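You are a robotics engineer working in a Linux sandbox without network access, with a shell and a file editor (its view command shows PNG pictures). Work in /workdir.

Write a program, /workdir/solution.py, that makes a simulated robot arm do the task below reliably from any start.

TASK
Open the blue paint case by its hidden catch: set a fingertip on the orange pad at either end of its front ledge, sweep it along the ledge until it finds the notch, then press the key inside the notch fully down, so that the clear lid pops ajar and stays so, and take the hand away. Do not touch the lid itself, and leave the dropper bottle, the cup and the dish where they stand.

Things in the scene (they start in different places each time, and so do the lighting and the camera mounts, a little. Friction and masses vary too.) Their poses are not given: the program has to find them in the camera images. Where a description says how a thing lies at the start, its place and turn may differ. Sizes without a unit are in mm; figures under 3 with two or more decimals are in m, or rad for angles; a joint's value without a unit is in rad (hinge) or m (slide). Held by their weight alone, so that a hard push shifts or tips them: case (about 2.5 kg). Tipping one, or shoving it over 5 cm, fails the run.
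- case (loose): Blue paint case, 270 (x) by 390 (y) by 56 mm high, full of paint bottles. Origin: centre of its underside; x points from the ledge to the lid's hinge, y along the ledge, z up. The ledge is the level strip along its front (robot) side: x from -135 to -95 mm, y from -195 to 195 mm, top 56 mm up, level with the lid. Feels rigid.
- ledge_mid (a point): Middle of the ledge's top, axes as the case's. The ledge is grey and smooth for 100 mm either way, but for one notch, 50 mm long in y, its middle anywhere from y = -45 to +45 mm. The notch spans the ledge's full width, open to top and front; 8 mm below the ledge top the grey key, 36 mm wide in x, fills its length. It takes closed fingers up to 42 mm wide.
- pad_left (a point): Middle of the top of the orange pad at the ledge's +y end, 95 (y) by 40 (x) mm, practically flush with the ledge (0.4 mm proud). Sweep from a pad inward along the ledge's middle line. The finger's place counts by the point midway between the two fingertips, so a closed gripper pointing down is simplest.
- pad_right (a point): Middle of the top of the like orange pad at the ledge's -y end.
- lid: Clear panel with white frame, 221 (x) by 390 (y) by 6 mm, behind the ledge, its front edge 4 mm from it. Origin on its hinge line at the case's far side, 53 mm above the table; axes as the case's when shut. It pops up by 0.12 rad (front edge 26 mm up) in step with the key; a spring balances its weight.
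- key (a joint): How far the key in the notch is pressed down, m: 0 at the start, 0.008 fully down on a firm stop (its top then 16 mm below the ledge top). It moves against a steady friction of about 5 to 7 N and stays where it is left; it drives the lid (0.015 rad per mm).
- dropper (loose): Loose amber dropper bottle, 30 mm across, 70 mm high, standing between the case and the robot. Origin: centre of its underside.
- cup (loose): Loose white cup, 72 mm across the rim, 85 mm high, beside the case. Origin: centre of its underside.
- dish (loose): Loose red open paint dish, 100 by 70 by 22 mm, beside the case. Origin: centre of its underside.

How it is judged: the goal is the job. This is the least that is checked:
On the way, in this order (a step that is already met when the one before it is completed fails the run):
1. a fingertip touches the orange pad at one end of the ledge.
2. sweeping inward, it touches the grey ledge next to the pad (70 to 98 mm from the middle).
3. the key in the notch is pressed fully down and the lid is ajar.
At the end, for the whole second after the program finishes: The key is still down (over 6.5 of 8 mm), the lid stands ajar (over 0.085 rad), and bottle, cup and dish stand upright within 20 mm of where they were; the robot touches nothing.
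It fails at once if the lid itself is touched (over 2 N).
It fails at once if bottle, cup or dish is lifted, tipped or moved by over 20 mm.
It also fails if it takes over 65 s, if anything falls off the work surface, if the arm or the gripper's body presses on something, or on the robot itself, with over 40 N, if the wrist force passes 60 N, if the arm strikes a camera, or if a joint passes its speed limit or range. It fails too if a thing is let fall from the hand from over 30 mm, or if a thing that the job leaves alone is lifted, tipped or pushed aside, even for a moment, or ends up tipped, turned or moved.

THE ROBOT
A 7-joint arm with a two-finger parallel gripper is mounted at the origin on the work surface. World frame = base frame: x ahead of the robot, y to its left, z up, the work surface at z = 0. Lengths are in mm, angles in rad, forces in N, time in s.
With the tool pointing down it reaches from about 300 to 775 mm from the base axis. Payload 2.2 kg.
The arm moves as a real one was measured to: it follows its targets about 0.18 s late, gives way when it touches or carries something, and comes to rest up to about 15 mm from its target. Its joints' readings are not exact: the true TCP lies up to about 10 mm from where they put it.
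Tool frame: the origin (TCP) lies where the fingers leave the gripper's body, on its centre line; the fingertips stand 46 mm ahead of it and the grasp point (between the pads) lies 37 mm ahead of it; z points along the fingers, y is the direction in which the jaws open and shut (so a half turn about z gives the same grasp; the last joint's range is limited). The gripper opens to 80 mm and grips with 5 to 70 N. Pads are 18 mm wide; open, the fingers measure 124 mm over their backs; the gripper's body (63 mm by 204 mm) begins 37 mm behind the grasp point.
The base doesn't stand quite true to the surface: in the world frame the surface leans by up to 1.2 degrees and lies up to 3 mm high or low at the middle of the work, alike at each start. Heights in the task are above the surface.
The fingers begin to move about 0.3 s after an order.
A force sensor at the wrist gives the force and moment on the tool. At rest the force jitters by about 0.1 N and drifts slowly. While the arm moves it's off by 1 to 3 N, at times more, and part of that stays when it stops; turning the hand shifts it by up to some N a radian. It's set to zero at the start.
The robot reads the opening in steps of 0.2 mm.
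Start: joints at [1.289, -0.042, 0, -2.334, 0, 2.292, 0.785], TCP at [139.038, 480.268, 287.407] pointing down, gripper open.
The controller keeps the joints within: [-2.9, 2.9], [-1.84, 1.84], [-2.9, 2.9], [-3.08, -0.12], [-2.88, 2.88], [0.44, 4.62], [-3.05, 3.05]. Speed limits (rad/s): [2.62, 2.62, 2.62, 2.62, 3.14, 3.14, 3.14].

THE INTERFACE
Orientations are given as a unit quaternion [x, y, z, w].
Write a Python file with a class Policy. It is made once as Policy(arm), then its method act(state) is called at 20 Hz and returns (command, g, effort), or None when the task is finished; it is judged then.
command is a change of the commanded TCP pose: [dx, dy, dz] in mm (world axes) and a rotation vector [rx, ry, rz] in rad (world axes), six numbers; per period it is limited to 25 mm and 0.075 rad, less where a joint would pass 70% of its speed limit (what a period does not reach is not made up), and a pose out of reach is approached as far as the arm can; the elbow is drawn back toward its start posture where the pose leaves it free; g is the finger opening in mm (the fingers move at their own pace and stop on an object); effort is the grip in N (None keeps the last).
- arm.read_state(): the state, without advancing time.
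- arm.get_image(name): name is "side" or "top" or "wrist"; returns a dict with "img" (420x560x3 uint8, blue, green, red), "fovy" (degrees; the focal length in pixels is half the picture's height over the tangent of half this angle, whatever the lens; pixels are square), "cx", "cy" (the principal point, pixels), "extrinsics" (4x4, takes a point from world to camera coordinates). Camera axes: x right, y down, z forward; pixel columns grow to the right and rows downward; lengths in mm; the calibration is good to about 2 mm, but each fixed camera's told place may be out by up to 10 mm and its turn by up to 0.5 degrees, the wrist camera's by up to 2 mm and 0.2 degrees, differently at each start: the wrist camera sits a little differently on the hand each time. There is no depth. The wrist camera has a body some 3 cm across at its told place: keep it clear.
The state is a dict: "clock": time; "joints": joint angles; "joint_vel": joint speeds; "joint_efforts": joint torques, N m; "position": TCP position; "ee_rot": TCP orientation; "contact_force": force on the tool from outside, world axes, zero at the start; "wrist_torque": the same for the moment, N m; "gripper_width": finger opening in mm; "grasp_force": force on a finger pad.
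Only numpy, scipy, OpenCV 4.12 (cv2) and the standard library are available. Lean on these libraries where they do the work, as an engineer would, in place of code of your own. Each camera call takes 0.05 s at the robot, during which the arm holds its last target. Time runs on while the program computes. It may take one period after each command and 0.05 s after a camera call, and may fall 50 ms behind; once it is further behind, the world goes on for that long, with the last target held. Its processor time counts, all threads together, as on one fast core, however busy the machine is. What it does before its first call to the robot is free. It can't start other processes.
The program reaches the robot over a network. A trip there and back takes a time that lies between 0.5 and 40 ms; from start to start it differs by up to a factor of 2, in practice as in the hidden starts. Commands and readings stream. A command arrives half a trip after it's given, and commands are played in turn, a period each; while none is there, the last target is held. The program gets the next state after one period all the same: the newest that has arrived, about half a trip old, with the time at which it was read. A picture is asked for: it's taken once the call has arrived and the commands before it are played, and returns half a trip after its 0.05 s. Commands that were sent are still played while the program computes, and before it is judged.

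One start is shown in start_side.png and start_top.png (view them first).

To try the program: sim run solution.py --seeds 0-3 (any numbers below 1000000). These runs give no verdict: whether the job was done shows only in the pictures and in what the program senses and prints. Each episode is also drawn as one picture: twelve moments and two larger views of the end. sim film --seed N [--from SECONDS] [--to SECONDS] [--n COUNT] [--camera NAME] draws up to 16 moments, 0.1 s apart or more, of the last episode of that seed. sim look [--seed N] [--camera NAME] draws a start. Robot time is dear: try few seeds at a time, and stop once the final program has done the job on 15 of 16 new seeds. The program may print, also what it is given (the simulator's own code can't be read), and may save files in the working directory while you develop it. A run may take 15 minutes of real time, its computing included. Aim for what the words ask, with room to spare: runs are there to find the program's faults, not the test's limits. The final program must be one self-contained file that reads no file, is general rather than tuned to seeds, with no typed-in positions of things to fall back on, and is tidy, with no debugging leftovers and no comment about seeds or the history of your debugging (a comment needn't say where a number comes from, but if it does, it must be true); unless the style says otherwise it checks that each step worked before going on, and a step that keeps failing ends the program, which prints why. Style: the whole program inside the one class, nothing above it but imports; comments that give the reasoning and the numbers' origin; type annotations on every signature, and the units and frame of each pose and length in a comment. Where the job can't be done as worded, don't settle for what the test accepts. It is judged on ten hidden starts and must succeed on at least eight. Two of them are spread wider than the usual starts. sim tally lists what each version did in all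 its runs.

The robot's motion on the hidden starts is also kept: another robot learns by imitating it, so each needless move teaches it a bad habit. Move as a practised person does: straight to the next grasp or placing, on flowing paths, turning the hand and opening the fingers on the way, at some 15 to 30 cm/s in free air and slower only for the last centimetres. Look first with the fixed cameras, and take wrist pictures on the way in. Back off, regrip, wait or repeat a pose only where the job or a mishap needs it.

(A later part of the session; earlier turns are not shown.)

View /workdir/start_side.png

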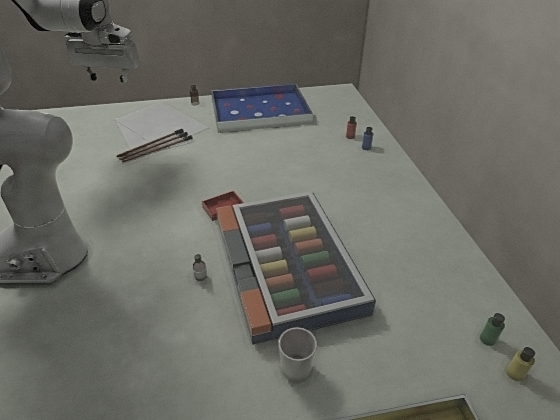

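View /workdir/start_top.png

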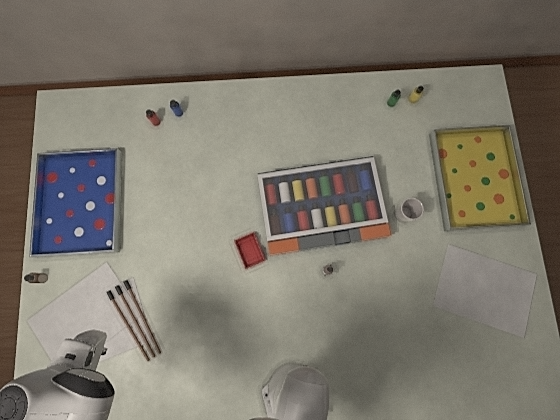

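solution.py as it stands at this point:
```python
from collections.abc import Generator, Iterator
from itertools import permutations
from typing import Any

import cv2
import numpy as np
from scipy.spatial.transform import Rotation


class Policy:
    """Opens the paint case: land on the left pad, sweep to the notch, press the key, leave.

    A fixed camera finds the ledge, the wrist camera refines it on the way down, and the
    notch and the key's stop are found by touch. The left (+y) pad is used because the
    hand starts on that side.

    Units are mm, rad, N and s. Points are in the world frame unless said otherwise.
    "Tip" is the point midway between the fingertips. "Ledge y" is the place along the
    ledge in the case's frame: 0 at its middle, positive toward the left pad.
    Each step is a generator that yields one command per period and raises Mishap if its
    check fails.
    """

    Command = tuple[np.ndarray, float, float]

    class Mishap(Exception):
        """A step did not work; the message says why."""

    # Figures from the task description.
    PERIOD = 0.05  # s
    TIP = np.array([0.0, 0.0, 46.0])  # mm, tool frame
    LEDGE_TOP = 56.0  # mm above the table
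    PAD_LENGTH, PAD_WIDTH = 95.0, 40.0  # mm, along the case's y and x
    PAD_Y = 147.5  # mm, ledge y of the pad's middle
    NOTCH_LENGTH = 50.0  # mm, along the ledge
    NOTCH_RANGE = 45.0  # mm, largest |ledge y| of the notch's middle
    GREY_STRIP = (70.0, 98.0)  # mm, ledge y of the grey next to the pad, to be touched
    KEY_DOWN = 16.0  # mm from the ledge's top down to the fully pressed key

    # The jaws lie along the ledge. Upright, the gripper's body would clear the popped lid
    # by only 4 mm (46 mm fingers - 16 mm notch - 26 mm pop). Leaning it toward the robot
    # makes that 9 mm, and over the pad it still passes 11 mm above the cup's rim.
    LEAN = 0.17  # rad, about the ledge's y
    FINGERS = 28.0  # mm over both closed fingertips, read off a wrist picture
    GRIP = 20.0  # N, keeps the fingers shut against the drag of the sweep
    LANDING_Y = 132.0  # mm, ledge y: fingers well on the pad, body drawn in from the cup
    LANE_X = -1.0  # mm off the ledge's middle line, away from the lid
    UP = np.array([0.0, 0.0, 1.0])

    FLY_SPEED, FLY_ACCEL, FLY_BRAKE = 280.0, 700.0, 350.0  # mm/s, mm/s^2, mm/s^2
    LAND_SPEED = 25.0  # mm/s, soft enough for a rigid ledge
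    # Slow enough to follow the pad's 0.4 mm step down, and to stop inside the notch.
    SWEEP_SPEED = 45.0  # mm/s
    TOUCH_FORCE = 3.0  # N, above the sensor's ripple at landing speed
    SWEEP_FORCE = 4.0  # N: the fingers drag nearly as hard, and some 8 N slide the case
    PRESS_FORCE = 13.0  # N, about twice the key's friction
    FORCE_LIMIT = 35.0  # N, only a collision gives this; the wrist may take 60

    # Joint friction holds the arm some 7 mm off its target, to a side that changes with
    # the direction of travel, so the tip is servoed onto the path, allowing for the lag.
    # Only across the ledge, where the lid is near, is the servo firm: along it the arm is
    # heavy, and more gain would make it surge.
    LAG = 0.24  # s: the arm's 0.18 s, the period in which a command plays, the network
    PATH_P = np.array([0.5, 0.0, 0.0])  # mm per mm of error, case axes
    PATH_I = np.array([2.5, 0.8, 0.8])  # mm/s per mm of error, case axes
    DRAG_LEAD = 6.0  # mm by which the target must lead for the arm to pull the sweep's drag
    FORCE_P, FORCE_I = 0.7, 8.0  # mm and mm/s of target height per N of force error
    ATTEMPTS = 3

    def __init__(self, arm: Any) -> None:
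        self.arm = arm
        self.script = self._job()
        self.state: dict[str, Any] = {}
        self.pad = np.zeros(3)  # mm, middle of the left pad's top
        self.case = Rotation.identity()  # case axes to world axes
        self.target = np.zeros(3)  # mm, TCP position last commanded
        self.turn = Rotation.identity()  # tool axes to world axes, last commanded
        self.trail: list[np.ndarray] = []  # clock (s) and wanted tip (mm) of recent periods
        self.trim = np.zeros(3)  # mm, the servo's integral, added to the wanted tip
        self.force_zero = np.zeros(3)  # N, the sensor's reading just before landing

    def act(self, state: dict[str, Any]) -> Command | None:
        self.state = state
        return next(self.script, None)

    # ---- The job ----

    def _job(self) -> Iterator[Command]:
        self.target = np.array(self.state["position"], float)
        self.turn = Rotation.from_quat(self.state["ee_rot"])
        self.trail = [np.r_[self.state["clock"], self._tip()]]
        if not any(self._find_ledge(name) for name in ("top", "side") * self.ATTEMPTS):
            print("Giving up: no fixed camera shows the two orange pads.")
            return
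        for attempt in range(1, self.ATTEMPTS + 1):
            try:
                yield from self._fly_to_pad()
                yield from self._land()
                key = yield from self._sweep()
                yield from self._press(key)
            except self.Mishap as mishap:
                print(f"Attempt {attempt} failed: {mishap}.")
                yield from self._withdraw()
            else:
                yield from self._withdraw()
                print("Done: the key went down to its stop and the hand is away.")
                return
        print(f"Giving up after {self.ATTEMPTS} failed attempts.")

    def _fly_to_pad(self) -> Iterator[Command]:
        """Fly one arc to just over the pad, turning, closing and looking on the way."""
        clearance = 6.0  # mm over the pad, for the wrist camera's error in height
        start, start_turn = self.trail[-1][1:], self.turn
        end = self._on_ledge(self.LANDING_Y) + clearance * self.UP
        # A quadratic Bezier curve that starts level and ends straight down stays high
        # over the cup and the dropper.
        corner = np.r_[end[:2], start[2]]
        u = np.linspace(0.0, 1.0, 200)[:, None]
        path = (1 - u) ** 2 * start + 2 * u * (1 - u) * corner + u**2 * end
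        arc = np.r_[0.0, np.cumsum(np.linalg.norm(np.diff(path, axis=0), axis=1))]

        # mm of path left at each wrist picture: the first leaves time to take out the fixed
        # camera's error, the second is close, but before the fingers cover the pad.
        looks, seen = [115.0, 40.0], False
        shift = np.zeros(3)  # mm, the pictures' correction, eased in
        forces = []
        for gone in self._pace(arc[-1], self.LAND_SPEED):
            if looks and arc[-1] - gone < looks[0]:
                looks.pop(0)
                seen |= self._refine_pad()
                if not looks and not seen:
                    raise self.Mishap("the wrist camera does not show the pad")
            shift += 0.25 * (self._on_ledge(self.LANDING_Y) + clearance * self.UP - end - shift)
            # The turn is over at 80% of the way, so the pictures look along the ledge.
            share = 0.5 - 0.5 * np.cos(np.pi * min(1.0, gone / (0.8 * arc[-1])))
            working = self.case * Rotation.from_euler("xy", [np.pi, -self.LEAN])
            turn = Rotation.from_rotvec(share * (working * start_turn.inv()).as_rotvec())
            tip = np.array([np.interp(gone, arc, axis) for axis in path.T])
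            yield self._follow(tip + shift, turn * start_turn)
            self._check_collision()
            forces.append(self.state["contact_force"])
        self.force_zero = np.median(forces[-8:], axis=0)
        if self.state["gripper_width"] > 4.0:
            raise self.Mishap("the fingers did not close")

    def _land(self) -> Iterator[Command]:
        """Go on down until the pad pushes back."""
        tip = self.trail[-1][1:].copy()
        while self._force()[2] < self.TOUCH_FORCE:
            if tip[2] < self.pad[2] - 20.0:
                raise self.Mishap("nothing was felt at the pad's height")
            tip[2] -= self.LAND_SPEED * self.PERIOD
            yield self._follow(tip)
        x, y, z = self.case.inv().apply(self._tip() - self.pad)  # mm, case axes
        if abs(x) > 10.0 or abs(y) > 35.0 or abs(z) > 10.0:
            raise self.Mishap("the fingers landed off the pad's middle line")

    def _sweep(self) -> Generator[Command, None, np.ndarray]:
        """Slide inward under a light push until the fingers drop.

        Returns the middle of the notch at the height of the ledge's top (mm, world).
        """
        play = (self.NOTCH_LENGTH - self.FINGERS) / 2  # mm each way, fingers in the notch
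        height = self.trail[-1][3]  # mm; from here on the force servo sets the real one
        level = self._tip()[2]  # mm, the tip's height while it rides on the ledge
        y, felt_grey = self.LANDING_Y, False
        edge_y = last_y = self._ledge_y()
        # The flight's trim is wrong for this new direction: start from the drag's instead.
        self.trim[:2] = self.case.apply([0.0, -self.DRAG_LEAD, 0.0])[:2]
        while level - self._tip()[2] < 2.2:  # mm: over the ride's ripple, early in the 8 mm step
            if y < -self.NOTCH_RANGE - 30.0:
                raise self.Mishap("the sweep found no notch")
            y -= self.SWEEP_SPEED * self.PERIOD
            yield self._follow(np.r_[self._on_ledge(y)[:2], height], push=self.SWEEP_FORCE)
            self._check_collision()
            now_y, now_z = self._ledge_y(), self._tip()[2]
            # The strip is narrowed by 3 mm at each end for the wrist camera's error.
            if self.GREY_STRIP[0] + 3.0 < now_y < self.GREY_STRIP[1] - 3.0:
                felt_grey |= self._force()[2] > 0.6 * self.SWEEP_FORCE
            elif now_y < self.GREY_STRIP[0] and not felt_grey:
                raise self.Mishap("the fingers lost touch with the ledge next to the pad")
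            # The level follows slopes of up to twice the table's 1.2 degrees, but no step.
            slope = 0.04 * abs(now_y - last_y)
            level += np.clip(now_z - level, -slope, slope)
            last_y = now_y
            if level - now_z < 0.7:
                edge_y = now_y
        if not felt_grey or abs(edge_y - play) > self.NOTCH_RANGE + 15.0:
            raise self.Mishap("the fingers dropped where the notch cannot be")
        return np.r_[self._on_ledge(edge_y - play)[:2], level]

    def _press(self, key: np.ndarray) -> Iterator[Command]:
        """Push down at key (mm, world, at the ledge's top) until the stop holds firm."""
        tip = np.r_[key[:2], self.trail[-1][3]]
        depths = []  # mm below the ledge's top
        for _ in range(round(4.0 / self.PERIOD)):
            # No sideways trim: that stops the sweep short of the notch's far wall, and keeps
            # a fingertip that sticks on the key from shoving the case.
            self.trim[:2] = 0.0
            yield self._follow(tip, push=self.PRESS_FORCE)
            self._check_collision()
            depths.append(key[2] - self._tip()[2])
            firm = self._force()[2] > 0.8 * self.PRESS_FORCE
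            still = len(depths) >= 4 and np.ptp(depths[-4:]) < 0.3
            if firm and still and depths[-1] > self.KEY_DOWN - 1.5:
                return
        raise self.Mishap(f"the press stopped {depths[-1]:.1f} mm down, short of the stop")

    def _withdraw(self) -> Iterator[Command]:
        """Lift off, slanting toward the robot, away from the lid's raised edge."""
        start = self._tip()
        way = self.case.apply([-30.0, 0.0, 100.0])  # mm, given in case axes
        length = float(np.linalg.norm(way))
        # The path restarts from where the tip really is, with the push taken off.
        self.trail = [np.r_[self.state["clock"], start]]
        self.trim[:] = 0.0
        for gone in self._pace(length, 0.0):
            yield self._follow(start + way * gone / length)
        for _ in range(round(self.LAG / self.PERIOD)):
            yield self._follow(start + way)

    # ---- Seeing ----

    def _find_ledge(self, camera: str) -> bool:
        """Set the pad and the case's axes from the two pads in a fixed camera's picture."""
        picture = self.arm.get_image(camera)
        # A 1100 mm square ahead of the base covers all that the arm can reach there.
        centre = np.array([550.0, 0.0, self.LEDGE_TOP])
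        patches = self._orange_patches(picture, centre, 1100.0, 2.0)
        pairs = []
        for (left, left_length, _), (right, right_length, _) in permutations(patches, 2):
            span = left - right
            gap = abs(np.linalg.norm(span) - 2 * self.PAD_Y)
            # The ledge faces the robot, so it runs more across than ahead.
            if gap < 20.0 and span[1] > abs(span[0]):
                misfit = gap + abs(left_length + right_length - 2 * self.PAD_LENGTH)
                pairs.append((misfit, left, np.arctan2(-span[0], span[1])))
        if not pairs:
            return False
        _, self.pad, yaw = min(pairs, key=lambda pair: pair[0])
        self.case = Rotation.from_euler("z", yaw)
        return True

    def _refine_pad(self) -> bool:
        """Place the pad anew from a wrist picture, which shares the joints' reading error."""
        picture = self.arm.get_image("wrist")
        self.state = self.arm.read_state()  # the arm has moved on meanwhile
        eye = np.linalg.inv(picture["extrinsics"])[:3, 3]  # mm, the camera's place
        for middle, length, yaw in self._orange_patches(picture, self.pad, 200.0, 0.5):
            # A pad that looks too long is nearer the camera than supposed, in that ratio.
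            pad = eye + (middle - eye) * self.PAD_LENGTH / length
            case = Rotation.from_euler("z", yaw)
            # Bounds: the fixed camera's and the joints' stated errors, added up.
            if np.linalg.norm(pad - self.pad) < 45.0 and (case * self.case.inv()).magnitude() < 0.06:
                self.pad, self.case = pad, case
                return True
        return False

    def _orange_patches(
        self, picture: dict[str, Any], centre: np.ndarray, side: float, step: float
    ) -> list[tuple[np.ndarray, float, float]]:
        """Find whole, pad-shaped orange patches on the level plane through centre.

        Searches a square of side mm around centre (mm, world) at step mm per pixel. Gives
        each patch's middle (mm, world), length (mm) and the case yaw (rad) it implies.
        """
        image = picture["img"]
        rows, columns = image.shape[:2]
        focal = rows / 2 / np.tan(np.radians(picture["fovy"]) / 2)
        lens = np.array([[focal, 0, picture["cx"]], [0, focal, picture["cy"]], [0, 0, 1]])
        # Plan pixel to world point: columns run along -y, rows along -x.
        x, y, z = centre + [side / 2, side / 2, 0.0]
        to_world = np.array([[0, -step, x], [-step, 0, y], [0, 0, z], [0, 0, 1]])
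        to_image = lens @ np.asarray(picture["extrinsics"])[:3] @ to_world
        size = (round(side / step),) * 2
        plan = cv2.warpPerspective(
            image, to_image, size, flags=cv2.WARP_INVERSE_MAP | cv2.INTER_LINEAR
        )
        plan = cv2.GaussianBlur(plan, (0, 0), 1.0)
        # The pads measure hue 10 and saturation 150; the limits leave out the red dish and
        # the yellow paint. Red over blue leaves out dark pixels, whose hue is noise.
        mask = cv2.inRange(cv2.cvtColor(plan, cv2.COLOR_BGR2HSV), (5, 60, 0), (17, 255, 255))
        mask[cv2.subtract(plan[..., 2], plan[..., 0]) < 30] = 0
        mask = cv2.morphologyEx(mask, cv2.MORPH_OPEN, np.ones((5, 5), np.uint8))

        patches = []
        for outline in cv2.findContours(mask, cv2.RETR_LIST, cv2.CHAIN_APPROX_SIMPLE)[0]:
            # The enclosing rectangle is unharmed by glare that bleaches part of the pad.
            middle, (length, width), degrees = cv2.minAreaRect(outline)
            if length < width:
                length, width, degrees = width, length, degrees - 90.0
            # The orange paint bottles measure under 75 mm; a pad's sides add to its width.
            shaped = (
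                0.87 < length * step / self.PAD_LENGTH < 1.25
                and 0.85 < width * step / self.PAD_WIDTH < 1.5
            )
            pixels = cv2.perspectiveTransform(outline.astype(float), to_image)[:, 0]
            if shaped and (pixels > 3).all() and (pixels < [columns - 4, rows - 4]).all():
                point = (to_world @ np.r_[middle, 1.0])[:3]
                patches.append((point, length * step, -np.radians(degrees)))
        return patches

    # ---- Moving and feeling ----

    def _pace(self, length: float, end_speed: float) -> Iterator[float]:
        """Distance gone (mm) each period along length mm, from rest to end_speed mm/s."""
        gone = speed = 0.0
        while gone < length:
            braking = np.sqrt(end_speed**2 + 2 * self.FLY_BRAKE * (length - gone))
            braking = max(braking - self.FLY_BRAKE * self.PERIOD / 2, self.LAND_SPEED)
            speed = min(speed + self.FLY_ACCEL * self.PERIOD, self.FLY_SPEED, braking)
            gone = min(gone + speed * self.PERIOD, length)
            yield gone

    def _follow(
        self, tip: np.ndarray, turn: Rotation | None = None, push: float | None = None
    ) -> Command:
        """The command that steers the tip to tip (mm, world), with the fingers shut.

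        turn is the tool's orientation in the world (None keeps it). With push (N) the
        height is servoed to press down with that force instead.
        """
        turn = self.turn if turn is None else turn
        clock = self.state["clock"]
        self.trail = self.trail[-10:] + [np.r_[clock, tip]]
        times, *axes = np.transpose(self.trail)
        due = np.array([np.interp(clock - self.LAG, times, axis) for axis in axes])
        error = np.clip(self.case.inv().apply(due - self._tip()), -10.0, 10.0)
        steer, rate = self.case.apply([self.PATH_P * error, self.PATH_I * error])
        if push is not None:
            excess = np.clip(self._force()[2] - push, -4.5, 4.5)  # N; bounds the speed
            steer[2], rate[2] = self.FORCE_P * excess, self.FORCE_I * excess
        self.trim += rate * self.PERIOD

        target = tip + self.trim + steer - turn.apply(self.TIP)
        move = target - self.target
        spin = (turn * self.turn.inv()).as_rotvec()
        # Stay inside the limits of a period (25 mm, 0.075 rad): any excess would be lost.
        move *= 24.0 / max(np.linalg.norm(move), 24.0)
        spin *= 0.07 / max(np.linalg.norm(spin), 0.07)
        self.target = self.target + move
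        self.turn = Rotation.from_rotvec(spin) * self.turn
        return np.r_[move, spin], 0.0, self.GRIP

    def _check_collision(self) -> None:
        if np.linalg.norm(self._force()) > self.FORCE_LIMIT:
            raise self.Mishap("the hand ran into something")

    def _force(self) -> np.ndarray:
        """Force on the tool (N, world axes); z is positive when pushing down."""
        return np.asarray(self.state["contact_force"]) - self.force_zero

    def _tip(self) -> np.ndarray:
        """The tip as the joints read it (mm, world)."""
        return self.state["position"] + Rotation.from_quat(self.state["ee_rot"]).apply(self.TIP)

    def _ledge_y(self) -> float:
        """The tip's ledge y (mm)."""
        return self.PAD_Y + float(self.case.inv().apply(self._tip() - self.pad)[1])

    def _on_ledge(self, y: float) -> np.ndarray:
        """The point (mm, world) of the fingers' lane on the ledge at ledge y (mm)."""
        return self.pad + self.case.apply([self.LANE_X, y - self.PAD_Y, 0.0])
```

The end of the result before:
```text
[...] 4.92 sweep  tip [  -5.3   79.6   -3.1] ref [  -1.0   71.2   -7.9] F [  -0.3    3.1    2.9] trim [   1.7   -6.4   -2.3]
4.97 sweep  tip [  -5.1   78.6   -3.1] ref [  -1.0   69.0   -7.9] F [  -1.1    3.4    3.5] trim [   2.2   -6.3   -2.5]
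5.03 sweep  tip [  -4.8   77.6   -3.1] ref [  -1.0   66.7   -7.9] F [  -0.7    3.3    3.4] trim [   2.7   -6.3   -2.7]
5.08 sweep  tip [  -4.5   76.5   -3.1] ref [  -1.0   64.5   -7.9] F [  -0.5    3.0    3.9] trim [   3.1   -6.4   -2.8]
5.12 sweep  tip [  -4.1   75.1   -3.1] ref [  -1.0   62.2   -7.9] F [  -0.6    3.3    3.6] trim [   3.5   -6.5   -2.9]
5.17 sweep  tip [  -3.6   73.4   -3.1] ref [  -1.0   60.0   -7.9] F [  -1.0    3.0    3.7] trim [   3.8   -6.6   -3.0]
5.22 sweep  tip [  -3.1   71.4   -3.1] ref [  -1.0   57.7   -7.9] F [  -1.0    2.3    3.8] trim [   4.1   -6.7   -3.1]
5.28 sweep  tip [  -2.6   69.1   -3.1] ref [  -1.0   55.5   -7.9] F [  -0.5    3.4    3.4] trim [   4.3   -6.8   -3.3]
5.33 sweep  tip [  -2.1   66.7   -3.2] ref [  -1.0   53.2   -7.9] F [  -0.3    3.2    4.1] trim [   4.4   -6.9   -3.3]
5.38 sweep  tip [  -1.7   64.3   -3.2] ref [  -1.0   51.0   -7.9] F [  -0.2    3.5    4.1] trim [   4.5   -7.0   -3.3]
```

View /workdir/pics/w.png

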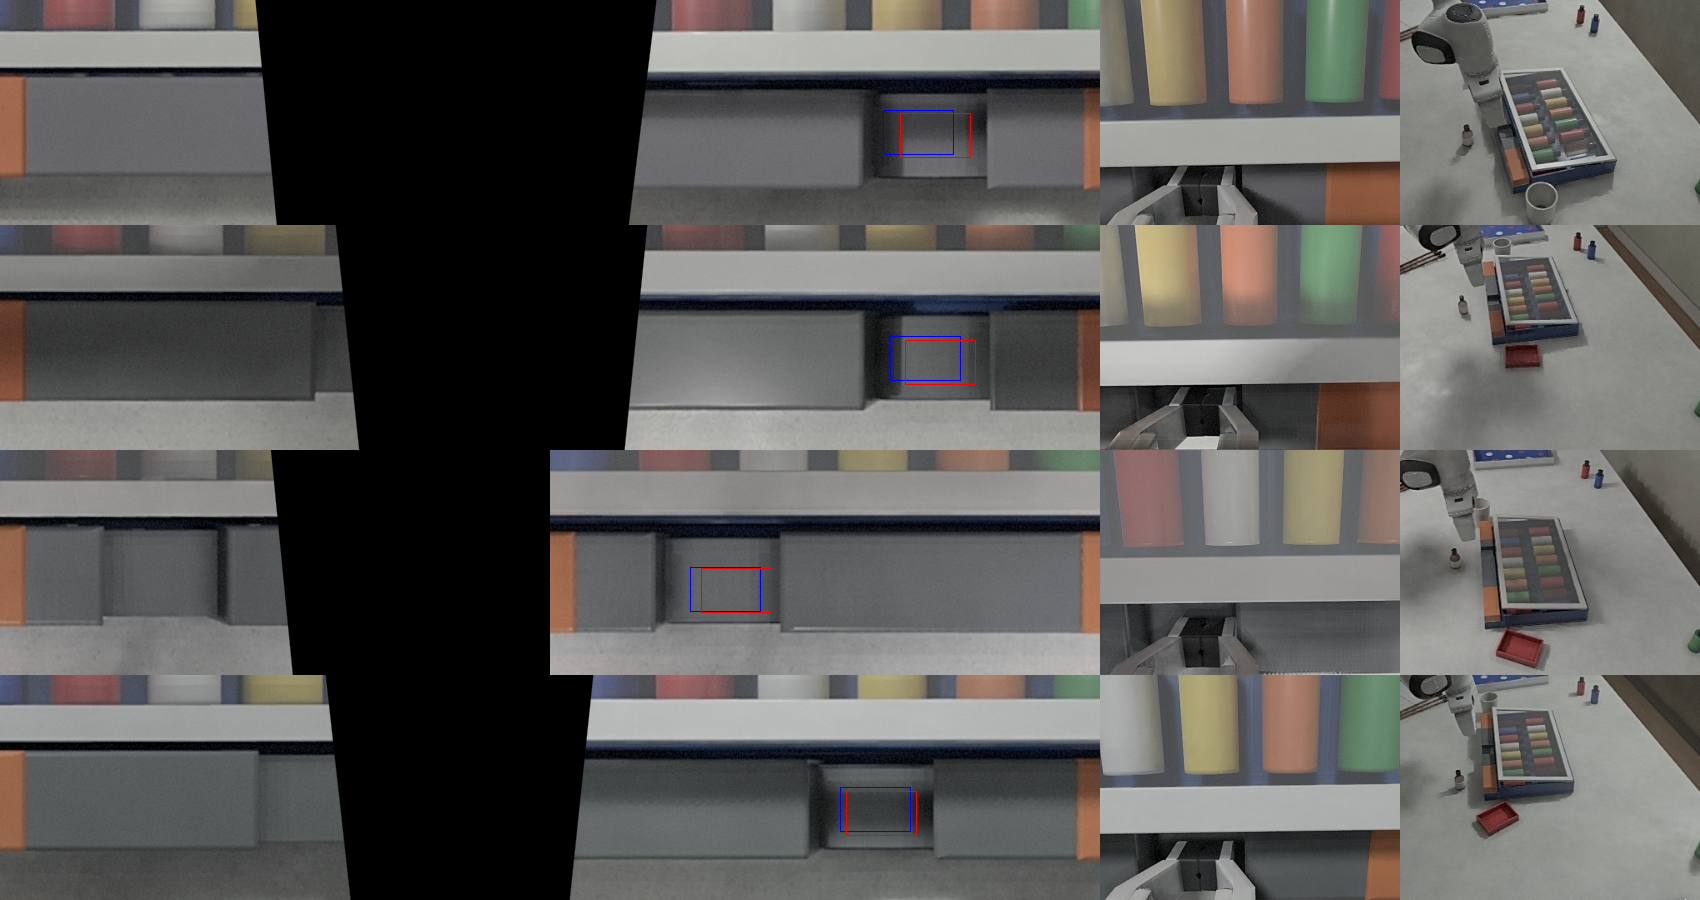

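```bash
cd /workdir; python3 - <<'E'
s=open('solution.py').read()
def r(a,b):
    global s
    assert s.count(a)==1,a
    s=s.replace(a,b)
r("makes that 9 mm, and over the pad it still passes 11 mm above the cup's rim.","makes that about 10 mm, and over the pad it still passes some 12 mm above the cup.")
r("# A 1100 mm square ahead of the base covers all that the arm can reach there.","# The ledge is sought at its known height, in a 1100 mm square ahead of the base.")
r("# Bounds: the fixed camera's and the joints' stated errors, added up.\n            if np.linalg.norm(pad - self.pad) < 45.0 and (case * self.case.inv()).magnitude() < 0.06:",
  "# The fixed camera's and the joints' errors add up to less than 45 mm and 0.06 rad.\n            turned = (case * self.case.inv()).magnitude()\n            if np.linalg.norm(pad - self.pad) < 45.0 and turned < 0.06:")
r("    Command = tuple[np.ndarray, float, float]\n","    # Change of TCP pose (mm and rad, world axes), finger opening (mm), grip (N).\n    Command = tuple[np.ndarray, float, float]\n")
r('''                yield from self._press(key)
''','''                depth = yield from self._press(key)
''')
r('''                print("Done: the key went down to its stop and the hand is away.")
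''','''                rise = self._tip()[2] - key[2]  # mm; the popped lid's edge stands 26 up
                if rise > 40.0:
                    print(f"Done: the key met its stop {depth:.1f} mm below the ledge's top.")
                else:
                    print("Giving up: the key is down, but the hand did not come away.")
''')
r('''    def _press(self, key: np.ndarray) -> Iterator[Command]:
        """Push down at key (mm, world, at the ledge's top) until the stop holds firm."""
''','''    def _press(self, key: np.ndarray) -> Generator[Command, None, float]:
        """Push down at key (mm, world, at the ledge's top) until the stop holds firm.

        Returns the depth reached (mm). The key drives the lid and stays where it is left,
        so a firm stop at the full depth means that the lid is ajar.
        """
''')
r("1.5:\n                return\n","1.5:\n                return depths[-1]\n")
r("        tip = np.r_[key[:2], self.trail[-1][3]]\n","        tip = np.r_[key[:2], self.trail[-1][3]]  # mm, world; the force servo sets the height\n")
r("        for _ in range(round(4.0 / self.PERIOD)):\n","        for _ in range(round(4.0 / self.PERIOD)):  # 4 s; a good press takes about one\n")
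r("self.turn\n        end = self._on_ledge(self.LANDING_Y) + clearance * self.UP\n","self.turn  # mm and axes, world\n        end = self._on_ledge(self.LANDING_Y) + clearance * self.UP  # mm, world\n")
r("        tip = self.trail[-1][1:].copy()\n","        tip = self.trail[-1][1:].copy()  # mm, world\n")
r("            if tip[2] < self.pad[2] - 20.0:\n","            if tip[2] < self.pad[2] - 20.0:  # mm: the arm's trailing plus the camera's error\n")
r("        if abs(x) > 10.0 or","        # At 10 mm off the line the 18 mm wide fingers are still 5 mm short of the lid.\n        if abs(x) > 10.0 or")
r("        edge_y = last_y = self._ledge_y()\n","        edge_y = last_y = self._ledge_y()  # mm; edge_y is where the fingers last rode level\n")
r("        start = self._tip()\n","        start = self._tip()  # mm, world\n")
r("            if y < -self.NOTCH_RANGE - 30.0:\n","            if y < -self.NOTCH_RANGE - 30.0:  # mm: past the last place, plus the arm's lag\n")
r('self.state["gripper_width"] > 4.0:','self.state["gripper_width"] > 4.0:  # mm')
open('solution.py','w').write(s)
E
cat > faulttail.py <<'E'

Base=Policy
class Policy(Base):
    n=0; k=0
    def _refine_pad(s):
        s.n+=1
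        r=s.n>2 and super()._refine_pad(); print('refine',r,s.pad.round(1),s.state['clock']); return r
    def _check_collision(s):
        if s.k==0 and s._ledge_y()<60 and s._force()[2]>2 and s._tip()[2]<s.pad[2]+5:
            s.k=1; raise s.Mishap('injected')
        super()._check_collision()
E
cat solution.py faulttail.py > fault.py; sim run fault.py --seeds 8; cat solution.py; awk 'length>100' solution.py
```

```text
seed 8: ran (15.6 s)
  peaks (forces smoothed over 0.04 s; joint_speed as a share of its limit): {'wrist_N': 18.0, 'joint_speed': 0.36}
  printed:
    refine False [415.2 160.3  56. ] 1.6583
    refine False [415.2 160.3  56. ] 1.9583
    Attempt 1 failed: the wrist camera does not show the pad.
    refine True [419.  161.1  64.4] 3.6667
    refine True [418.3 161.2  62.6] 4.075
    Attempt 2 failed: injected.
    refine False [418.3 161.2  62.6] 8.2333
    refine True [417.4 161.5  62.9] 8.6417
    Done: the key met its stop 15.2 mm below the ledge's top.
seed 8 drawn, picture: /workdir/pics/film_29_8.png
1 run
from collections.abc import Generator, Iterator
from itertools import permutations
from typing import Any

import cv2
import numpy as np
from scipy.spatial.transform import Rotation


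class Policy:
    """Opens the paint case: land on the left pad, sweep to the notch, press the key, leave.

    A fixed camera finds the ledge, the wrist camera refines it on the way down, and the
    notch and the key's stop are found by touch. The left (+y) pad is used because the
    hand starts on that side.

    Units are mm, rad, N and s. Points are in the world frame unless said otherwise.
    "Tip" is the point midway between the fingertips. "Ledge y" is the place along the
    ledge in the case's frame: 0 at its middle, positive toward the left pad.
    Each step is a generator that yields one command per period and raises Mishap if its
    check fails.
    """

    # Change of TCP pose (mm and rad, world axes), finger opening (mm), grip (N).
    Command = tuple[np.ndarray, float, float]

    class Mishap(Exception):
        """A step did not work; the message says why."""

    # Figures from the task description.
    PERIOD = 0.05  # s
    TIP = np.array([0.0, 0.0, 46.0])  # mm, tool frame
    LEDGE_TOP = 56.0  # mm above the table
    PAD_LENGTH, PAD_WIDTH = 95.0, 40.0  # mm, along the case's y and x
    PAD_Y = 147.5  # mm, ledge y of the pad's middle
    NOTCH_LENGTH = 50.0  # mm, along the ledge
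    NOTCH_RANGE = 45.0  # mm, largest |ledge y| of the notch's middle
    GREY_STRIP = (70.0, 98.0)  # mm, ledge y of the grey next to the pad, to be touched
    KEY_DOWN = 16.0  # mm from the ledge's top down to the fully pressed key

    # The jaws lie along the ledge. Upright, the gripper's body would clear the popped lid
    # by only 4 mm (46 mm fingers - 16 mm notch - 26 mm pop). Leaning it toward the robot
    # makes that about 10 mm, and over the pad it still passes some 12 mm above the cup.
    LEAN = 0.17  # rad, about the ledge's y
    FINGERS = 28.0  # mm over both closed fingertips, read off a wrist picture
    GRIP = 20.0  # N, keeps the fingers shut against the drag of the sweep
    LANDING_Y = 132.0  # mm, ledge y: fingers well on the pad, body drawn in from the cup
    LANE_X = -1.0  # mm off the ledge's middle line, away from the lid
    UP = np.array([0.0, 0.0, 1.0])

    FLY_SPEED, FLY_ACCEL, FLY_BRAKE = 280.0, 700.0, 350.0  # mm/s, mm/s^2, mm/s^2
    LAND_SPEED = 25.0  # mm/s, soft enough for a rigid ledge
    # Slow enough to follow the pad's 0.4 mm step down, and to stop inside the notch.
    SWEEP_SPEED = 45.0  # mm/s
    TOUCH_FORCE = 3.0  # N, above the sensor's ripple at landing speed
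    SWEEP_FORCE = 4.0  # N: the fingers drag nearly as hard, and some 8 N slide the case
    PRESS_FORCE = 13.0  # N, about twice the key's friction
    FORCE_LIMIT = 35.0  # N, only a collision gives this; the wrist may take 60

    # Joint friction holds the arm some 7 mm off its target, to a side that changes with
    # the direction of travel, so the tip is servoed onto the path, allowing for the lag.
    # Only across the ledge, where the lid is near, is the servo firm: along it the arm is
    # heavy, and more gain would make it surge.
    LAG = 0.24  # s: the arm's 0.18 s, the period in which a command plays, the network
    PATH_P = np.array([0.5, 0.0, 0.0])  # mm per mm of error, case axes
    PATH_I = np.array([2.5, 0.8, 0.8])  # mm/s per mm of error, case axes
    DRAG_LEAD = 6.0  # mm by which the target must lead for the arm to pull the sweep's drag
    FORCE_P, FORCE_I = 0.7, 8.0  # mm and mm/s of target height per N of force error
    ATTEMPTS = 3

    def __init__(self, arm: Any) -> None:
        self.arm = arm
        self.script = self._job()
        self.state: dict[str, Any] = {}
        self.pad = np.zeros(3)  # mm, middle of the left pad's top
        self.case = Rotation.identity()  # case axes to world axes
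        self.target = np.zeros(3)  # mm, TCP position last commanded
        self.turn = Rotation.identity()  # tool axes to world axes, last commanded
        self.trail: list[np.ndarray] = []  # clock (s) and wanted tip (mm) of recent periods
        self.trim = np.zeros(3)  # mm, the servo's integral, added to the wanted tip
        self.force_zero = np.zeros(3)  # N, the sensor's reading just before landing

    def act(self, state: dict[str, Any]) -> Command | None:
        self.state = state
        return next(self.script, None)

    # ---- The job ----

    def _job(self) -> Iterator[Command]:
        self.target = np.array(self.state["position"], float)
        self.turn = Rotation.from_quat(self.state["ee_rot"])
        self.trail = [np.r_[self.state["clock"], self._tip()]]
        if not any(self._find_ledge(name) for name in ("top", "side") * self.ATTEMPTS):
            print("Giving up: no fixed camera shows the two orange pads.")
            return
        for attempt in range(1, self.ATTEMPTS + 1):
            try:
                yield from self._fly_to_pad()
                yield from self._land()
                key = yield from self._sweep()
                depth = yield from self._press(key)
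            except self.Mishap as mishap:
                print(f"Attempt {attempt} failed: {mishap}.")
                yield from self._withdraw()
            else:
                yield from self._withdraw()
                rise = self._tip()[2] - key[2]  # mm; the popped lid's edge stands 26 up
                if rise > 40.0:
                    print(f"Done: the key met its stop {depth:.1f} mm below the ledge's top.")
                else:
                    print("Giving up: the key is down, but the hand did not come away.")
                return
        print(f"Giving up after {self.ATTEMPTS} failed attempts.")

    def _fly_to_pad(self) -> Iterator[Command]:
        """Fly one arc to just over the pad, turning, closing and looking on the way."""
        clearance = 6.0  # mm over the pad, for the wrist camera's error in height
        start, start_turn = self.trail[-1][1:], self.turn  # mm and axes, world
        end = self._on_ledge(self.LANDING_Y) + clearance * self.UP  # mm, world
        # A quadratic Bezier curve that starts level and ends straight down stays high
        # over the cup and the dropper.
        corner = np.r_[end[:2], start[2]]
        u = np.linspace(0.0, 1.0, 200)[:, None]
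        path = (1 - u) ** 2 * start + 2 * u * (1 - u) * corner + u**2 * end
        arc = np.r_[0.0, np.cumsum(np.linalg.norm(np.diff(path, axis=0), axis=1))]

        # mm of path left at each wrist picture: the first leaves time to take out the fixed
        # camera's error, the second is close, but before the fingers cover the pad.
        looks, seen = [115.0, 40.0], False
        shift = np.zeros(3)  # mm, the pictures' correction, eased in
        forces = []
        for gone in self._pace(arc[-1], self.LAND_SPEED):
            if looks and arc[-1] - gone < looks[0]:
                looks.pop(0)
                seen |= self._refine_pad()
                if not looks and not seen:
                    raise self.Mishap("the wrist camera does not show the pad")
            shift += 0.25 * (self._on_ledge(self.LANDING_Y) + clearance * self.UP - end - shift)
            # The turn is over at 80% of the way, so the pictures look along the ledge.
            share = 0.5 - 0.5 * np.cos(np.pi * min(1.0, gone / (0.8 * arc[-1])))
            working = self.case * Rotation.from_euler("xy", [np.pi, -self.LEAN])
            turn = Rotation.from_rotvec(share * (working * start_turn.inv()).as_rotvec())
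            tip = np.array([np.interp(gone, arc, axis) for axis in path.T])
            yield self._follow(tip + shift, turn * start_turn)
            self._check_collision()
            forces.append(self.state["contact_force"])
        self.force_zero = np.median(forces[-8:], axis=0)
        if self.state["gripper_width"] > 4.0:  # mm
            raise self.Mishap("the fingers did not close")

    def _land(self) -> Iterator[Command]:
        """Go on down until the pad pushes back."""
        tip = self.trail[-1][1:].copy()  # mm, world
        while self._force()[2] < self.TOUCH_FORCE:
            if tip[2] < self.pad[2] - 20.0:  # mm: the arm's trailing plus the camera's error
                raise self.Mishap("nothing was felt at the pad's height")
            tip[2] -= self.LAND_SPEED * self.PERIOD
            yield self._follow(tip)
        x, y, z = self.case.inv().apply(self._tip() - self.pad)  # mm, case axes
        # At 10 mm off the line the 18 mm wide fingers are still 5 mm short of the lid.
        if abs(x) > 10.0 or abs(y) > 35.0 or abs(z) > 10.0:
            raise self.Mishap("the fingers landed off the pad's middle line")

    def _sweep(self) -> Generator[Command, None, np.ndarray]:
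        """Slide inward under a light push until the fingers drop.

        Returns the middle of the notch at the height of the ledge's top (mm, world).
        """
        play = (self.NOTCH_LENGTH - self.FINGERS) / 2  # mm each way, fingers in the notch
        height = self.trail[-1][3]  # mm; from here on the force servo sets the real one
        level = self._tip()[2]  # mm, the tip's height while it rides on the ledge
        y, felt_grey = self.LANDING_Y, False
        edge_y = last_y = self._ledge_y()  # mm; edge_y is where the fingers last rode level
        # The flight's trim is wrong for this new direction: start from the drag's instead.
        self.trim[:2] = self.case.apply([0.0, -self.DRAG_LEAD, 0.0])[:2]
        while level - self._tip()[2] < 2.2:  # mm: over the ride's ripple, early in the 8 mm step
            if y < -self.NOTCH_RANGE - 30.0:  # mm: past the last place, plus the arm's lag
                raise self.Mishap("the sweep found no notch")
            y -= self.SWEEP_SPEED * self.PERIOD
            yield self._follow(np.r_[self._on_ledge(y)[:2], height], push=self.SWEEP_FORCE)
            self._check_collision()
            now_y, now_z = self._ledge_y(), self._tip()[2]
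            # The strip is narrowed by 3 mm at each end for the wrist camera's error.
            if self.GREY_STRIP[0] + 3.0 < now_y < self.GREY_STRIP[1] - 3.0:
                felt_grey |= self._force()[2] > 0.6 * self.SWEEP_FORCE
            elif now_y < self.GREY_STRIP[0] and not felt_grey:
                raise self.Mishap("the fingers lost touch with the ledge next to the pad")
            # The level follows slopes of up to twice the table's 1.2 degrees, but no step.
            slope = 0.04 * abs(now_y - last_y)
            level += np.clip(now_z - level, -slope, slope)
            last_y = now_y
            if level - now_z < 0.7:
                edge_y = now_y
        if not felt_grey or abs(edge_y - play) > self.NOTCH_RANGE + 15.0:
            raise self.Mishap("the fingers dropped where the notch cannot be")
        return np.r_[self._on_ledge(edge_y - play)[:2], level]

    def _press(self, key: np.ndarray) -> Generator[Command, None, float]:
        """Push down at key (mm, world, at the ledge's top) until the stop holds firm.

        Returns the depth reached (mm). The key drives the lid and stays where it is left,
        so a firm stop at the full depth means that the lid is ajar.
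        """
        tip = np.r_[key[:2], self.trail[-1][3]]  # mm, world; the force servo sets the height
        depths = []  # mm below the ledge's top
        for _ in range(round(4.0 / self.PERIOD)):  # 4 s; a good press takes about one
            # No sideways trim: that stops the sweep short of the notch's far wall, and keeps
            # a fingertip that sticks on the key from shoving the case.
            self.trim[:2] = 0.0
            yield self._follow(tip, push=self.PRESS_FORCE)
            self._check_collision()
            depths.append(key[2] - self._tip()[2])
            firm = self._force()[2] > 0.8 * self.PRESS_FORCE
            still = len(depths) >= 4 and np.ptp(depths[-4:]) < 0.3
            if firm and still and depths[-1] > self.KEY_DOWN - 1.5:
                return depths[-1]
        raise self.Mishap(f"the press stopped {depths[-1]:.1f} mm down, short of the stop")

    def _withdraw(self) -> Iterator[Command]:
        """Lift off, slanting toward the robot, away from the lid's raised edge."""
        start = self._tip()  # mm, world
        way = self.case.apply([-30.0, 0.0, 100.0])  # mm, given in case axes
        length = float(np.linalg.norm(way))
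        # The path restarts from where the tip really is, with the push taken off.
        self.trail = [np.r_[self.state["clock"], start]]
        self.trim[:] = 0.0
        for gone in self._pace(length, 0.0):
            yield self._follow(start + way * gone / length)
        for _ in range(round(self.LAG / self.PERIOD)):
            yield self._follow(start + way)

    # ---- Seeing ----

    def _find_ledge(self, camera: str) -> bool:
        """Set the pad and the case's axes from the two pads in a fixed camera's picture."""
        picture = self.arm.get_image(camera)
        # The ledge is sought at its known height, in a 1100 mm square ahead of the base.
        centre = np.array([550.0, 0.0, self.LEDGE_TOP])
        patches = self._orange_patches(picture, centre, 1100.0, 2.0)
        pairs = []
        for (left, left_length, _), (right, right_length, _) in permutations(patches, 2):
            span = left - right
            gap = abs(np.linalg.norm(span) - 2 * self.PAD_Y)
            # The ledge faces the robot, so it runs more across than ahead.
            if gap < 20.0 and span[1] > abs(span[0]):
                misfit = gap + abs(left_length + right_length - 2 * self.PAD_LENGTH)
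                pairs.append((misfit, left, np.arctan2(-span[0], span[1])))
        if not pairs:
            return False
        _, self.pad, yaw = min(pairs, key=lambda pair: pair[0])
        self.case = Rotation.from_euler("z", yaw)
        return True

    def _refine_pad(self) -> bool:
        """Place the pad anew from a wrist picture, which shares the joints' reading error."""
        picture = self.arm.get_image("wrist")
        self.state = self.arm.read_state()  # the arm has moved on meanwhile
        eye = np.linalg.inv(picture["extrinsics"])[:3, 3]  # mm, the camera's place
        for middle, length, yaw in self._orange_patches(picture, self.pad, 200.0, 0.5):
            # A pad that looks too long is nearer the camera than supposed, in that ratio.
            pad = eye + (middle - eye) * self.PAD_LENGTH / length
            case = Rotation.from_euler("z", yaw)
            # The fixed camera's and the joints' errors add up to less than 45 mm and 0.06 rad.
            turned = (case * self.case.inv()).magnitude()
            if np.linalg.norm(pad - self.pad) < 45.0 and turned < 0.06:
                self.pad, self.case = pad, case
                return True
        return False

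    def _orange_patches(
        self, picture: dict[str, Any], centre: np.ndarray, side: float, step: float
    ) -> list[tuple[np.ndarray, float, float]]:
        """Find whole, pad-shaped orange patches on the level plane through centre.

        Searches a square of side mm around centre (mm, world) at step mm per pixel. Gives
        each patch's middle (mm, world), length (mm) and the case yaw (rad) it implies.
        """
        image = picture["img"]
        rows, columns = image.shape[:2]
        focal = rows / 2 / np.tan(np.radians(picture["fovy"]) / 2)
        lens = np.array([[focal, 0, picture["cx"]], [0, focal, picture["cy"]], [0, 0, 1]])
        # Plan pixel to world point: columns run along -y, rows along -x.
        x, y, z = centre + [side / 2, side / 2, 0.0]
        to_world = np.array([[0, -step, x], [-step, 0, y], [0, 0, z], [0, 0, 1]])
        to_image = lens @ np.asarray(picture["extrinsics"])[:3] @ to_world
        size = (round(side / step),) * 2
        plan = cv2.warpPerspective(
            image, to_image, size, flags=cv2.WARP_INVERSE_MAP | cv2.INTER_LINEAR
        )
        plan = cv2.GaussianBlur(plan, (0, 0), 1.0)
        # The pads measure hue 10 and saturation 150; the limits leave out the red dish and
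        # the yellow paint. Red over blue leaves out dark pixels, whose hue is noise.
        mask = cv2.inRange(cv2.cvtColor(plan, cv2.COLOR_BGR2HSV), (5, 60, 0), (17, 255, 255))
        mask[cv2.subtract(plan[..., 2], plan[..., 0]) < 30] = 0
        mask = cv2.morphologyEx(mask, cv2.MORPH_OPEN, np.ones((5, 5), np.uint8))

        patches = []
        for outline in cv2.findContours(mask, cv2.RETR_LIST, cv2.CHAIN_APPROX_SIMPLE)[0]:
            # The enclosing rectangle is unharmed by glare that bleaches part of the pad.
            middle, (length, width), degrees = cv2.minAreaRect(outline)
            if length < width:
                length, width, degrees = width, length, degrees - 90.0
            # The orange paint bottles measure under 75 mm; a pad's sides add to its width.
            shaped = (
                0.87 < length * step / self.PAD_LENGTH < 1.25
                and 0.85 < width * step / self.PAD_WIDTH < 1.5
            )
            pixels = cv2.perspectiveTransform(outline.astype(float), to_image)[:, 0]
            if shaped and (pixels > 3).all() and (pixels < [columns - 4, rows - 4]).all():
                point = (to_world @ np.r_[middle, 1.0])[:3]
                patches.append((point, length * step, -np.radians(degrees)))
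        return patches

    # ---- Moving and feeling ----

    def _pace(self, length: float, end_speed: float) -> Iterator[float]:
        """Distance gone (mm) each period along length mm, from rest to end_speed mm/s."""
        gone = speed = 0.0
        while gone < length:
            braking = np.sqrt(end_speed**2 + 2 * self.FLY_BRAKE * (length - gone))
            braking = max(braking - self.FLY_BRAKE * self.PERIOD / 2, self.LAND_SPEED)
            speed = min(speed + self.FLY_ACCEL * self.PERIOD, self.FLY_SPEED, braking)
            gone = min(gone + speed * self.PERIOD, length)
            yield gone

    def _follow(
        self, tip: np.ndarray, turn: Rotation | None = None, push: float | None = None
    ) -> Command:
        """The command that steers the tip to tip (mm, world), with the fingers shut.

        turn is the tool's orientation in the world (None keeps it). With push (N) the
        height is servoed to press down with that force instead.
        """
        turn = self.turn if turn is None else turn
        clock = self.state["clock"]
        self.trail = self.trail[-10:] + [np.r_[clock, tip]]
        times, *axes = np.transpose(self.trail)
        due = np.array([np.interp(clock - self.LAG, times, axis) for axis in axes])
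        error = np.clip(self.case.inv().apply(due - self._tip()), -10.0, 10.0)
        steer, rate = self.case.apply([self.PATH_P * error, self.PATH_I * error])
        if push is not None:
            excess = np.clip(self._force()[2] - push, -4.5, 4.5)  # N; bounds the speed
            steer[2], rate[2] = self.FORCE_P * excess, self.FORCE_I * excess
        self.trim += rate * self.PERIOD

        target = tip + self.trim + steer - turn.apply(self.TIP)
        move = target - self.target
        spin = (turn * self.turn.inv()).as_rotvec()
        # Stay inside the limits of a period (25 mm, 0.075 rad): any excess would be lost.
        move *= 24.0 / max(np.linalg.norm(move), 24.0)
        spin *= 0.07 / max(np.linalg.norm(spin), 0.07)
        self.target = self.target + move
        self.turn = Rotation.from_rotvec(spin) * self.turn
        return np.r_[move, spin], 0.0, self.GRIP

    def _check_collision(self) -> None:
        if np.linalg.norm(self._force()) > self.FORCE_LIMIT:
            raise self.Mishap("the hand ran into something")

    def _force(self) -> np.ndarray:
        """Force on the tool (N, world axes); z is positive when pushing down."""
        return np.asarray(self.state["contact_force"]) - self.force_zero

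    def _tip(self) -> np.ndarray:
        """The tip as the joints read it (mm, world)."""
        return self.state["position"] + Rotation.from_quat(self.state["ee_rot"]).apply(self.TIP)

    def _ledge_y(self) -> float:
        """The tip's ledge y (mm)."""
        return self.PAD_Y + float(self.case.inv().apply(self._tip() - self.pad)[1])

    def _on_ledge(self, y: float) -> np.ndarray:
        """The point (mm, world) of the fingers' lane on the ledge at ledge y (mm)."""
        return self.pad + self.case.apply([self.LANE_X, y - self.PAD_Y, 0.0])
```

```bash
cd /workdir; cat > lev.py <<'E'
import pickle,glob,numpy as np
for f in sorted(glob.glob('data/r*.pkl'))[2:]:
    d=pickle.load(open(f,'rb'));I=d['case'].inv();L=d['L']
    T=np.array([I.apply(l['tip']-d['pad'])+[0,147.5,0] for l in L]);ph=np.array([l['ph'] for l in L])
    i=np.where(ph=='_sweep')[0];S=T[i[0]:i[-1]+2];lv=S[0,2];mx=0
    for a,b in zip(S,S[1:]):
        s=.04*abs(a[1]-b[1]);lv+=np.clip(b[2]-lv,-s,s)
        if b[1]>S[-1,1]+20: mx=max(mx,lv-b[2])
    z=T[ph=='_press'][-1,2];w=(S[:,1]<S[-1,1]+50)
    print('%.1f %.1f ripple %.1f'%(lv-z,np.median(S[w,2])-z,mx))
E
python3 lev.py
```

View /workdir/pics/film_29_8.png

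```text
16.1 16.8 ripple 0.3
15.5 16.6 ripple 0.2
15.6 16.6 ripple 0.1
15.7 16.5 ripple 0.2
15.6 16.7 ripple 0.3
15.9 16.9 ripple 0.3
15.6 16.6 ripple 0.2
16.0 16.9 ripple 0.1
15.4 16.2 ripple 0.2
15.6 16.6 ripple 0.1
15.8 16.8 ripple 0.2
15.8 16.9 ripple 0.3
```

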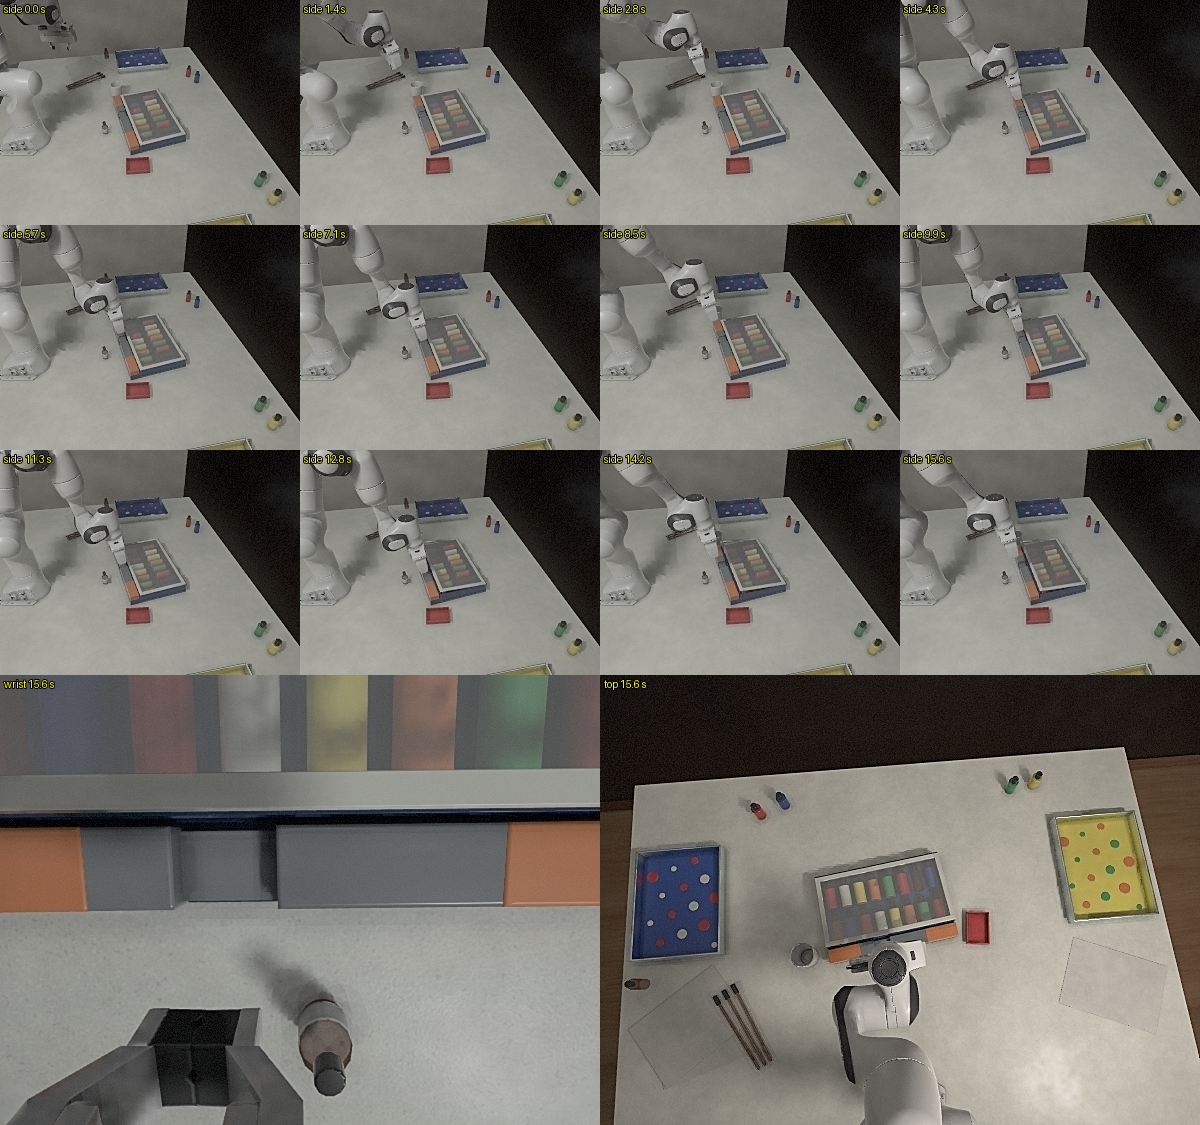

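```bash
cd /workdir; cat > lev.py <<'E'
import pickle,glob,numpy as np
C={(452,175):-19,(501,238):9,(470,6):-41,(586,161):7.5,(511,285):-41,(450,53):43,(475,237):-18}
for f in sorted(glob.glob('data/r*.pkl'))[2:]:
    d=pickle.load(open(f,'rb'));I=d['case'].inv();L=d['L']
    c=C[min(C,key=lambda k:np.linalg.norm(d['pad'][:2]-k))]
    T=np.array([I.apply(l['tip']-d['pad'])+[0,147.5,0] for l in L]);ph=np.array([l['ph'] for l in L])
    i=np.where(ph=='_sweep')[0];S=T[i[0]:i[-1]+6];z=T[ph=='_press'][-1]
    dr=np.array([np.median(S[max(0,k-23):k+1,2])-S[k,2] for k in range(len(S))]);k=np.argmax(dr>2.5)
    print('detect-centre %.1f old %.1f final %.1f ripple %.1f depth %.1f'%(S[k,1]-c,T[i[-1]+1,1]-c,z[1]-c,dr[S[:,1]>c+30].max(),S[k,2]+dr[k]-z[2]))
E
python3 lev.py
```

```text
detect-centre 2.3 old 2.3 final -1.6 ripple 0.8 depth 16.8
detect-centre 3.4 old 3.4 final 3.9 ripple 0.8 depth 16.6
detect-centre 2.4 old 2.4 final 0.5 ripple 0.8 depth 16.6
detect-centre -5.4 old -7.7 final -7.5 ripple 0.5 depth 16.8
detect-centre 4.7 old 0.3 final -3.7 ripple 0.8 depth 16.8
detect-centre 3.8 old 0.2 final -6.7 ripple 0.7 depth 16.9
detect-centre 4.4 old 0.1 final -3.0 ripple 0.8 depth 16.7
detect-centre 6.7 old 6.7 final 0.3 ripple 0.6 depth 16.9
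detect-centre -0.4 old -3.3 final -7.7 ripple 0.6 depth 16.7
detect-centre 2.2 old -2.2 final -4.6 ripple 0.7 depth 16.7
detect-centre 5.4 old 0.8 final -5.2 ripple 0.7 depth 16.9
detect-centre 3.5 old 3.5 final -3.1 ripple 0.5 depth 16.9
```

```bash
cd /workdir; python3 - <<'E'
s=open('solution.py').read()
def r(a,b):
    global s
    assert s.count(a)==1,a
    s=s.replace(a,b)
a=s.index("    def _sweep(");b=s.index("    def _press(")
s=s[:a]+'''    def _sweep(self) -> Generator[Command, None, np.ndarray]:
        """Slide inward under a light push until the fingers drop.

        Returns the place of the drop at the height of the ledge's top (mm, world). By the
        time the drop shows, the fingers have come to about the middle of the notch.
        """
        height = self.trail[-1][3]  # mm, world; from here on the force servo sets the real one
        y, felt_grey = self.LANDING_Y, False  # mm, the wanted ledge y
        level = self._tip()[2]  # mm, world: the tip's height while it rides on the ledge
        ride = [level]
        # The flight's trim is wrong for this new direction: start from the drag's instead.
        self.trim[:2] = self.case.apply([0.0, -self.DRAG_LEAD, 0.0])[:2]
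        while level - ride[-1] < 2.5:  # mm: the ride ripples by under 1, the notch is 8 deep
            if y < -self.NOTCH_RANGE - 30.0:  # mm: past the last place, plus the arm's lag
                raise self.Mishap("the sweep found no notch")
            y -= self.SWEEP_SPEED * self.PERIOD
            yield self._follow(np.r_[self._on_ledge(y)[:2], height], push=self.SWEEP_FORCE)
            self._check_collision()
            # The strip is narrowed by 3 mm at each end for the wrist camera's error.
            if self.GREY_STRIP[0] + 3.0 < self._ledge_y() < self.GREY_STRIP[1] - 3.0:
                felt_grey |= self._force()[2] > 0.6 * self.SWEEP_FORCE
            elif self._ledge_y() < self.GREY_STRIP[0] and not felt_grey:
                raise self.Mishap("the fingers lost touch with the ledge next to the pad")
            # The median over the last 50 mm or so follows the table's lean, but not the drop.
            ride.append(self._tip()[2])
            level = float(np.median(ride[-24:]))
        if abs(self._ledge_y()) > self.NOTCH_RANGE + self.NOTCH_LENGTH / 2:
            raise self.Mishap("the fingers dropped where the notch cannot be")
        return np.r_[self._on_ledge(self._ledge_y())[:2], level]

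'''+s[b:]
r("    FINGERS = 28.0  # mm over both closed fingertips, read off a wrist picture\n","")
r("self.KEY_DOWN - 1.5:\n","self.KEY_DOWN - 1.0:  # mm\n")
r("centre = np.array([550.0, 0.0, self.LEDGE_TOP])","centre = np.array([550.0, 0.0, self.LEDGE_TOP])  # mm, world")
r("            span = left - right\n","            span = left - right  # mm, world\n")
open('solution.py','w').write(s)
E
sim run solution.py --seeds 100-107
```

```text
seed 100: ran (8.58 s)
  peaks (forces smoothed over 0.04 s; joint_speed as a share of its limit): {'wrist_N': 18.0, 'joint_speed': 0.28}
  printed:
    Done: the key met its stop 16.8 mm below the ledge's top.
seed 101: ran (10.35 s)
  peaks (forces smoothed over 0.04 s; joint_speed as a share of its limit): {'wrist_N': 17.75, 'joint_speed': 0.3}
  printed:
    Done: the key met its stop 16.9 mm below the ledge's top.
seed 102: ran (9.35 s)
  peaks (forces smoothed over 0.04 s; joint_speed as a share of its limit): {'wrist_N': 19.21, 'joint_speed': 0.3}
  printed:
    Done: the key met its stop 16.6 mm below the ledge's top.
seed 103: ran (8.75 s)
  peaks (forces smoothed over 0.04 s; joint_speed as a share of its limit): {'wrist_N': 16.5, 'joint_speed': 0.43}
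  printed:
    Done: the key met its stop 16.8 mm below the ledge's top.
seed 104: ran (9.7 s)
  peaks (forces smoothed over 0.04 s; joint_speed as a share of its limit): {'wrist_N': 16.84, 'joint_speed': 0.33}
  printed:
    Done: the key met its stop 16.7 mm below the ledge's top.
seed 105: ran (9.66 s)
  peaks (forces smoothed over 0.04 s; joint_speed as a share of its limit): {'wrist_N': 17.12, 'joint_speed': 0.28}
  printed:
    Done: the key met its stop 16.6 mm below the ledge's top.
seed 106: ran (8.81 s)
  peaks (forces smoothed over 0.04 s; joint_speed as a share of its limit): {'wrist_N': 15.42, 'joint_speed': 0.28}
  printed:
    Done: the key met its stop 16.7 mm below the ledge's top.
seed 107: ran (9.55 s)
  peaks (forces smoothed over 0.04 s; joint_speed as a share of its limit): {'wrist_N': 17.57, 'joint_speed': 0.36}
  printed:
    Done: the key met its stop 16.7 mm below the ledge's top.
seed 100 drawn, picture: /workdir/pics/film_37_100.png
seed 101 drawn, picture: /workdir/pics/film_37_101.png
seed 102 drawn, picture: /workdir/pics/film_37_102.png
seed 103 drawn, picture: /workdir/pics/film_37_103.png
seed 104 drawn, picture: /workdir/pics/film_37_104.png
seed 105 drawn, picture: /workdir/pics/film_37_105.png
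seed 106 drawn, picture: /workdir/pics/film_37_106.png
seed 107 drawn, picture: /workdir/pics/film_37_107.png
8 run
```

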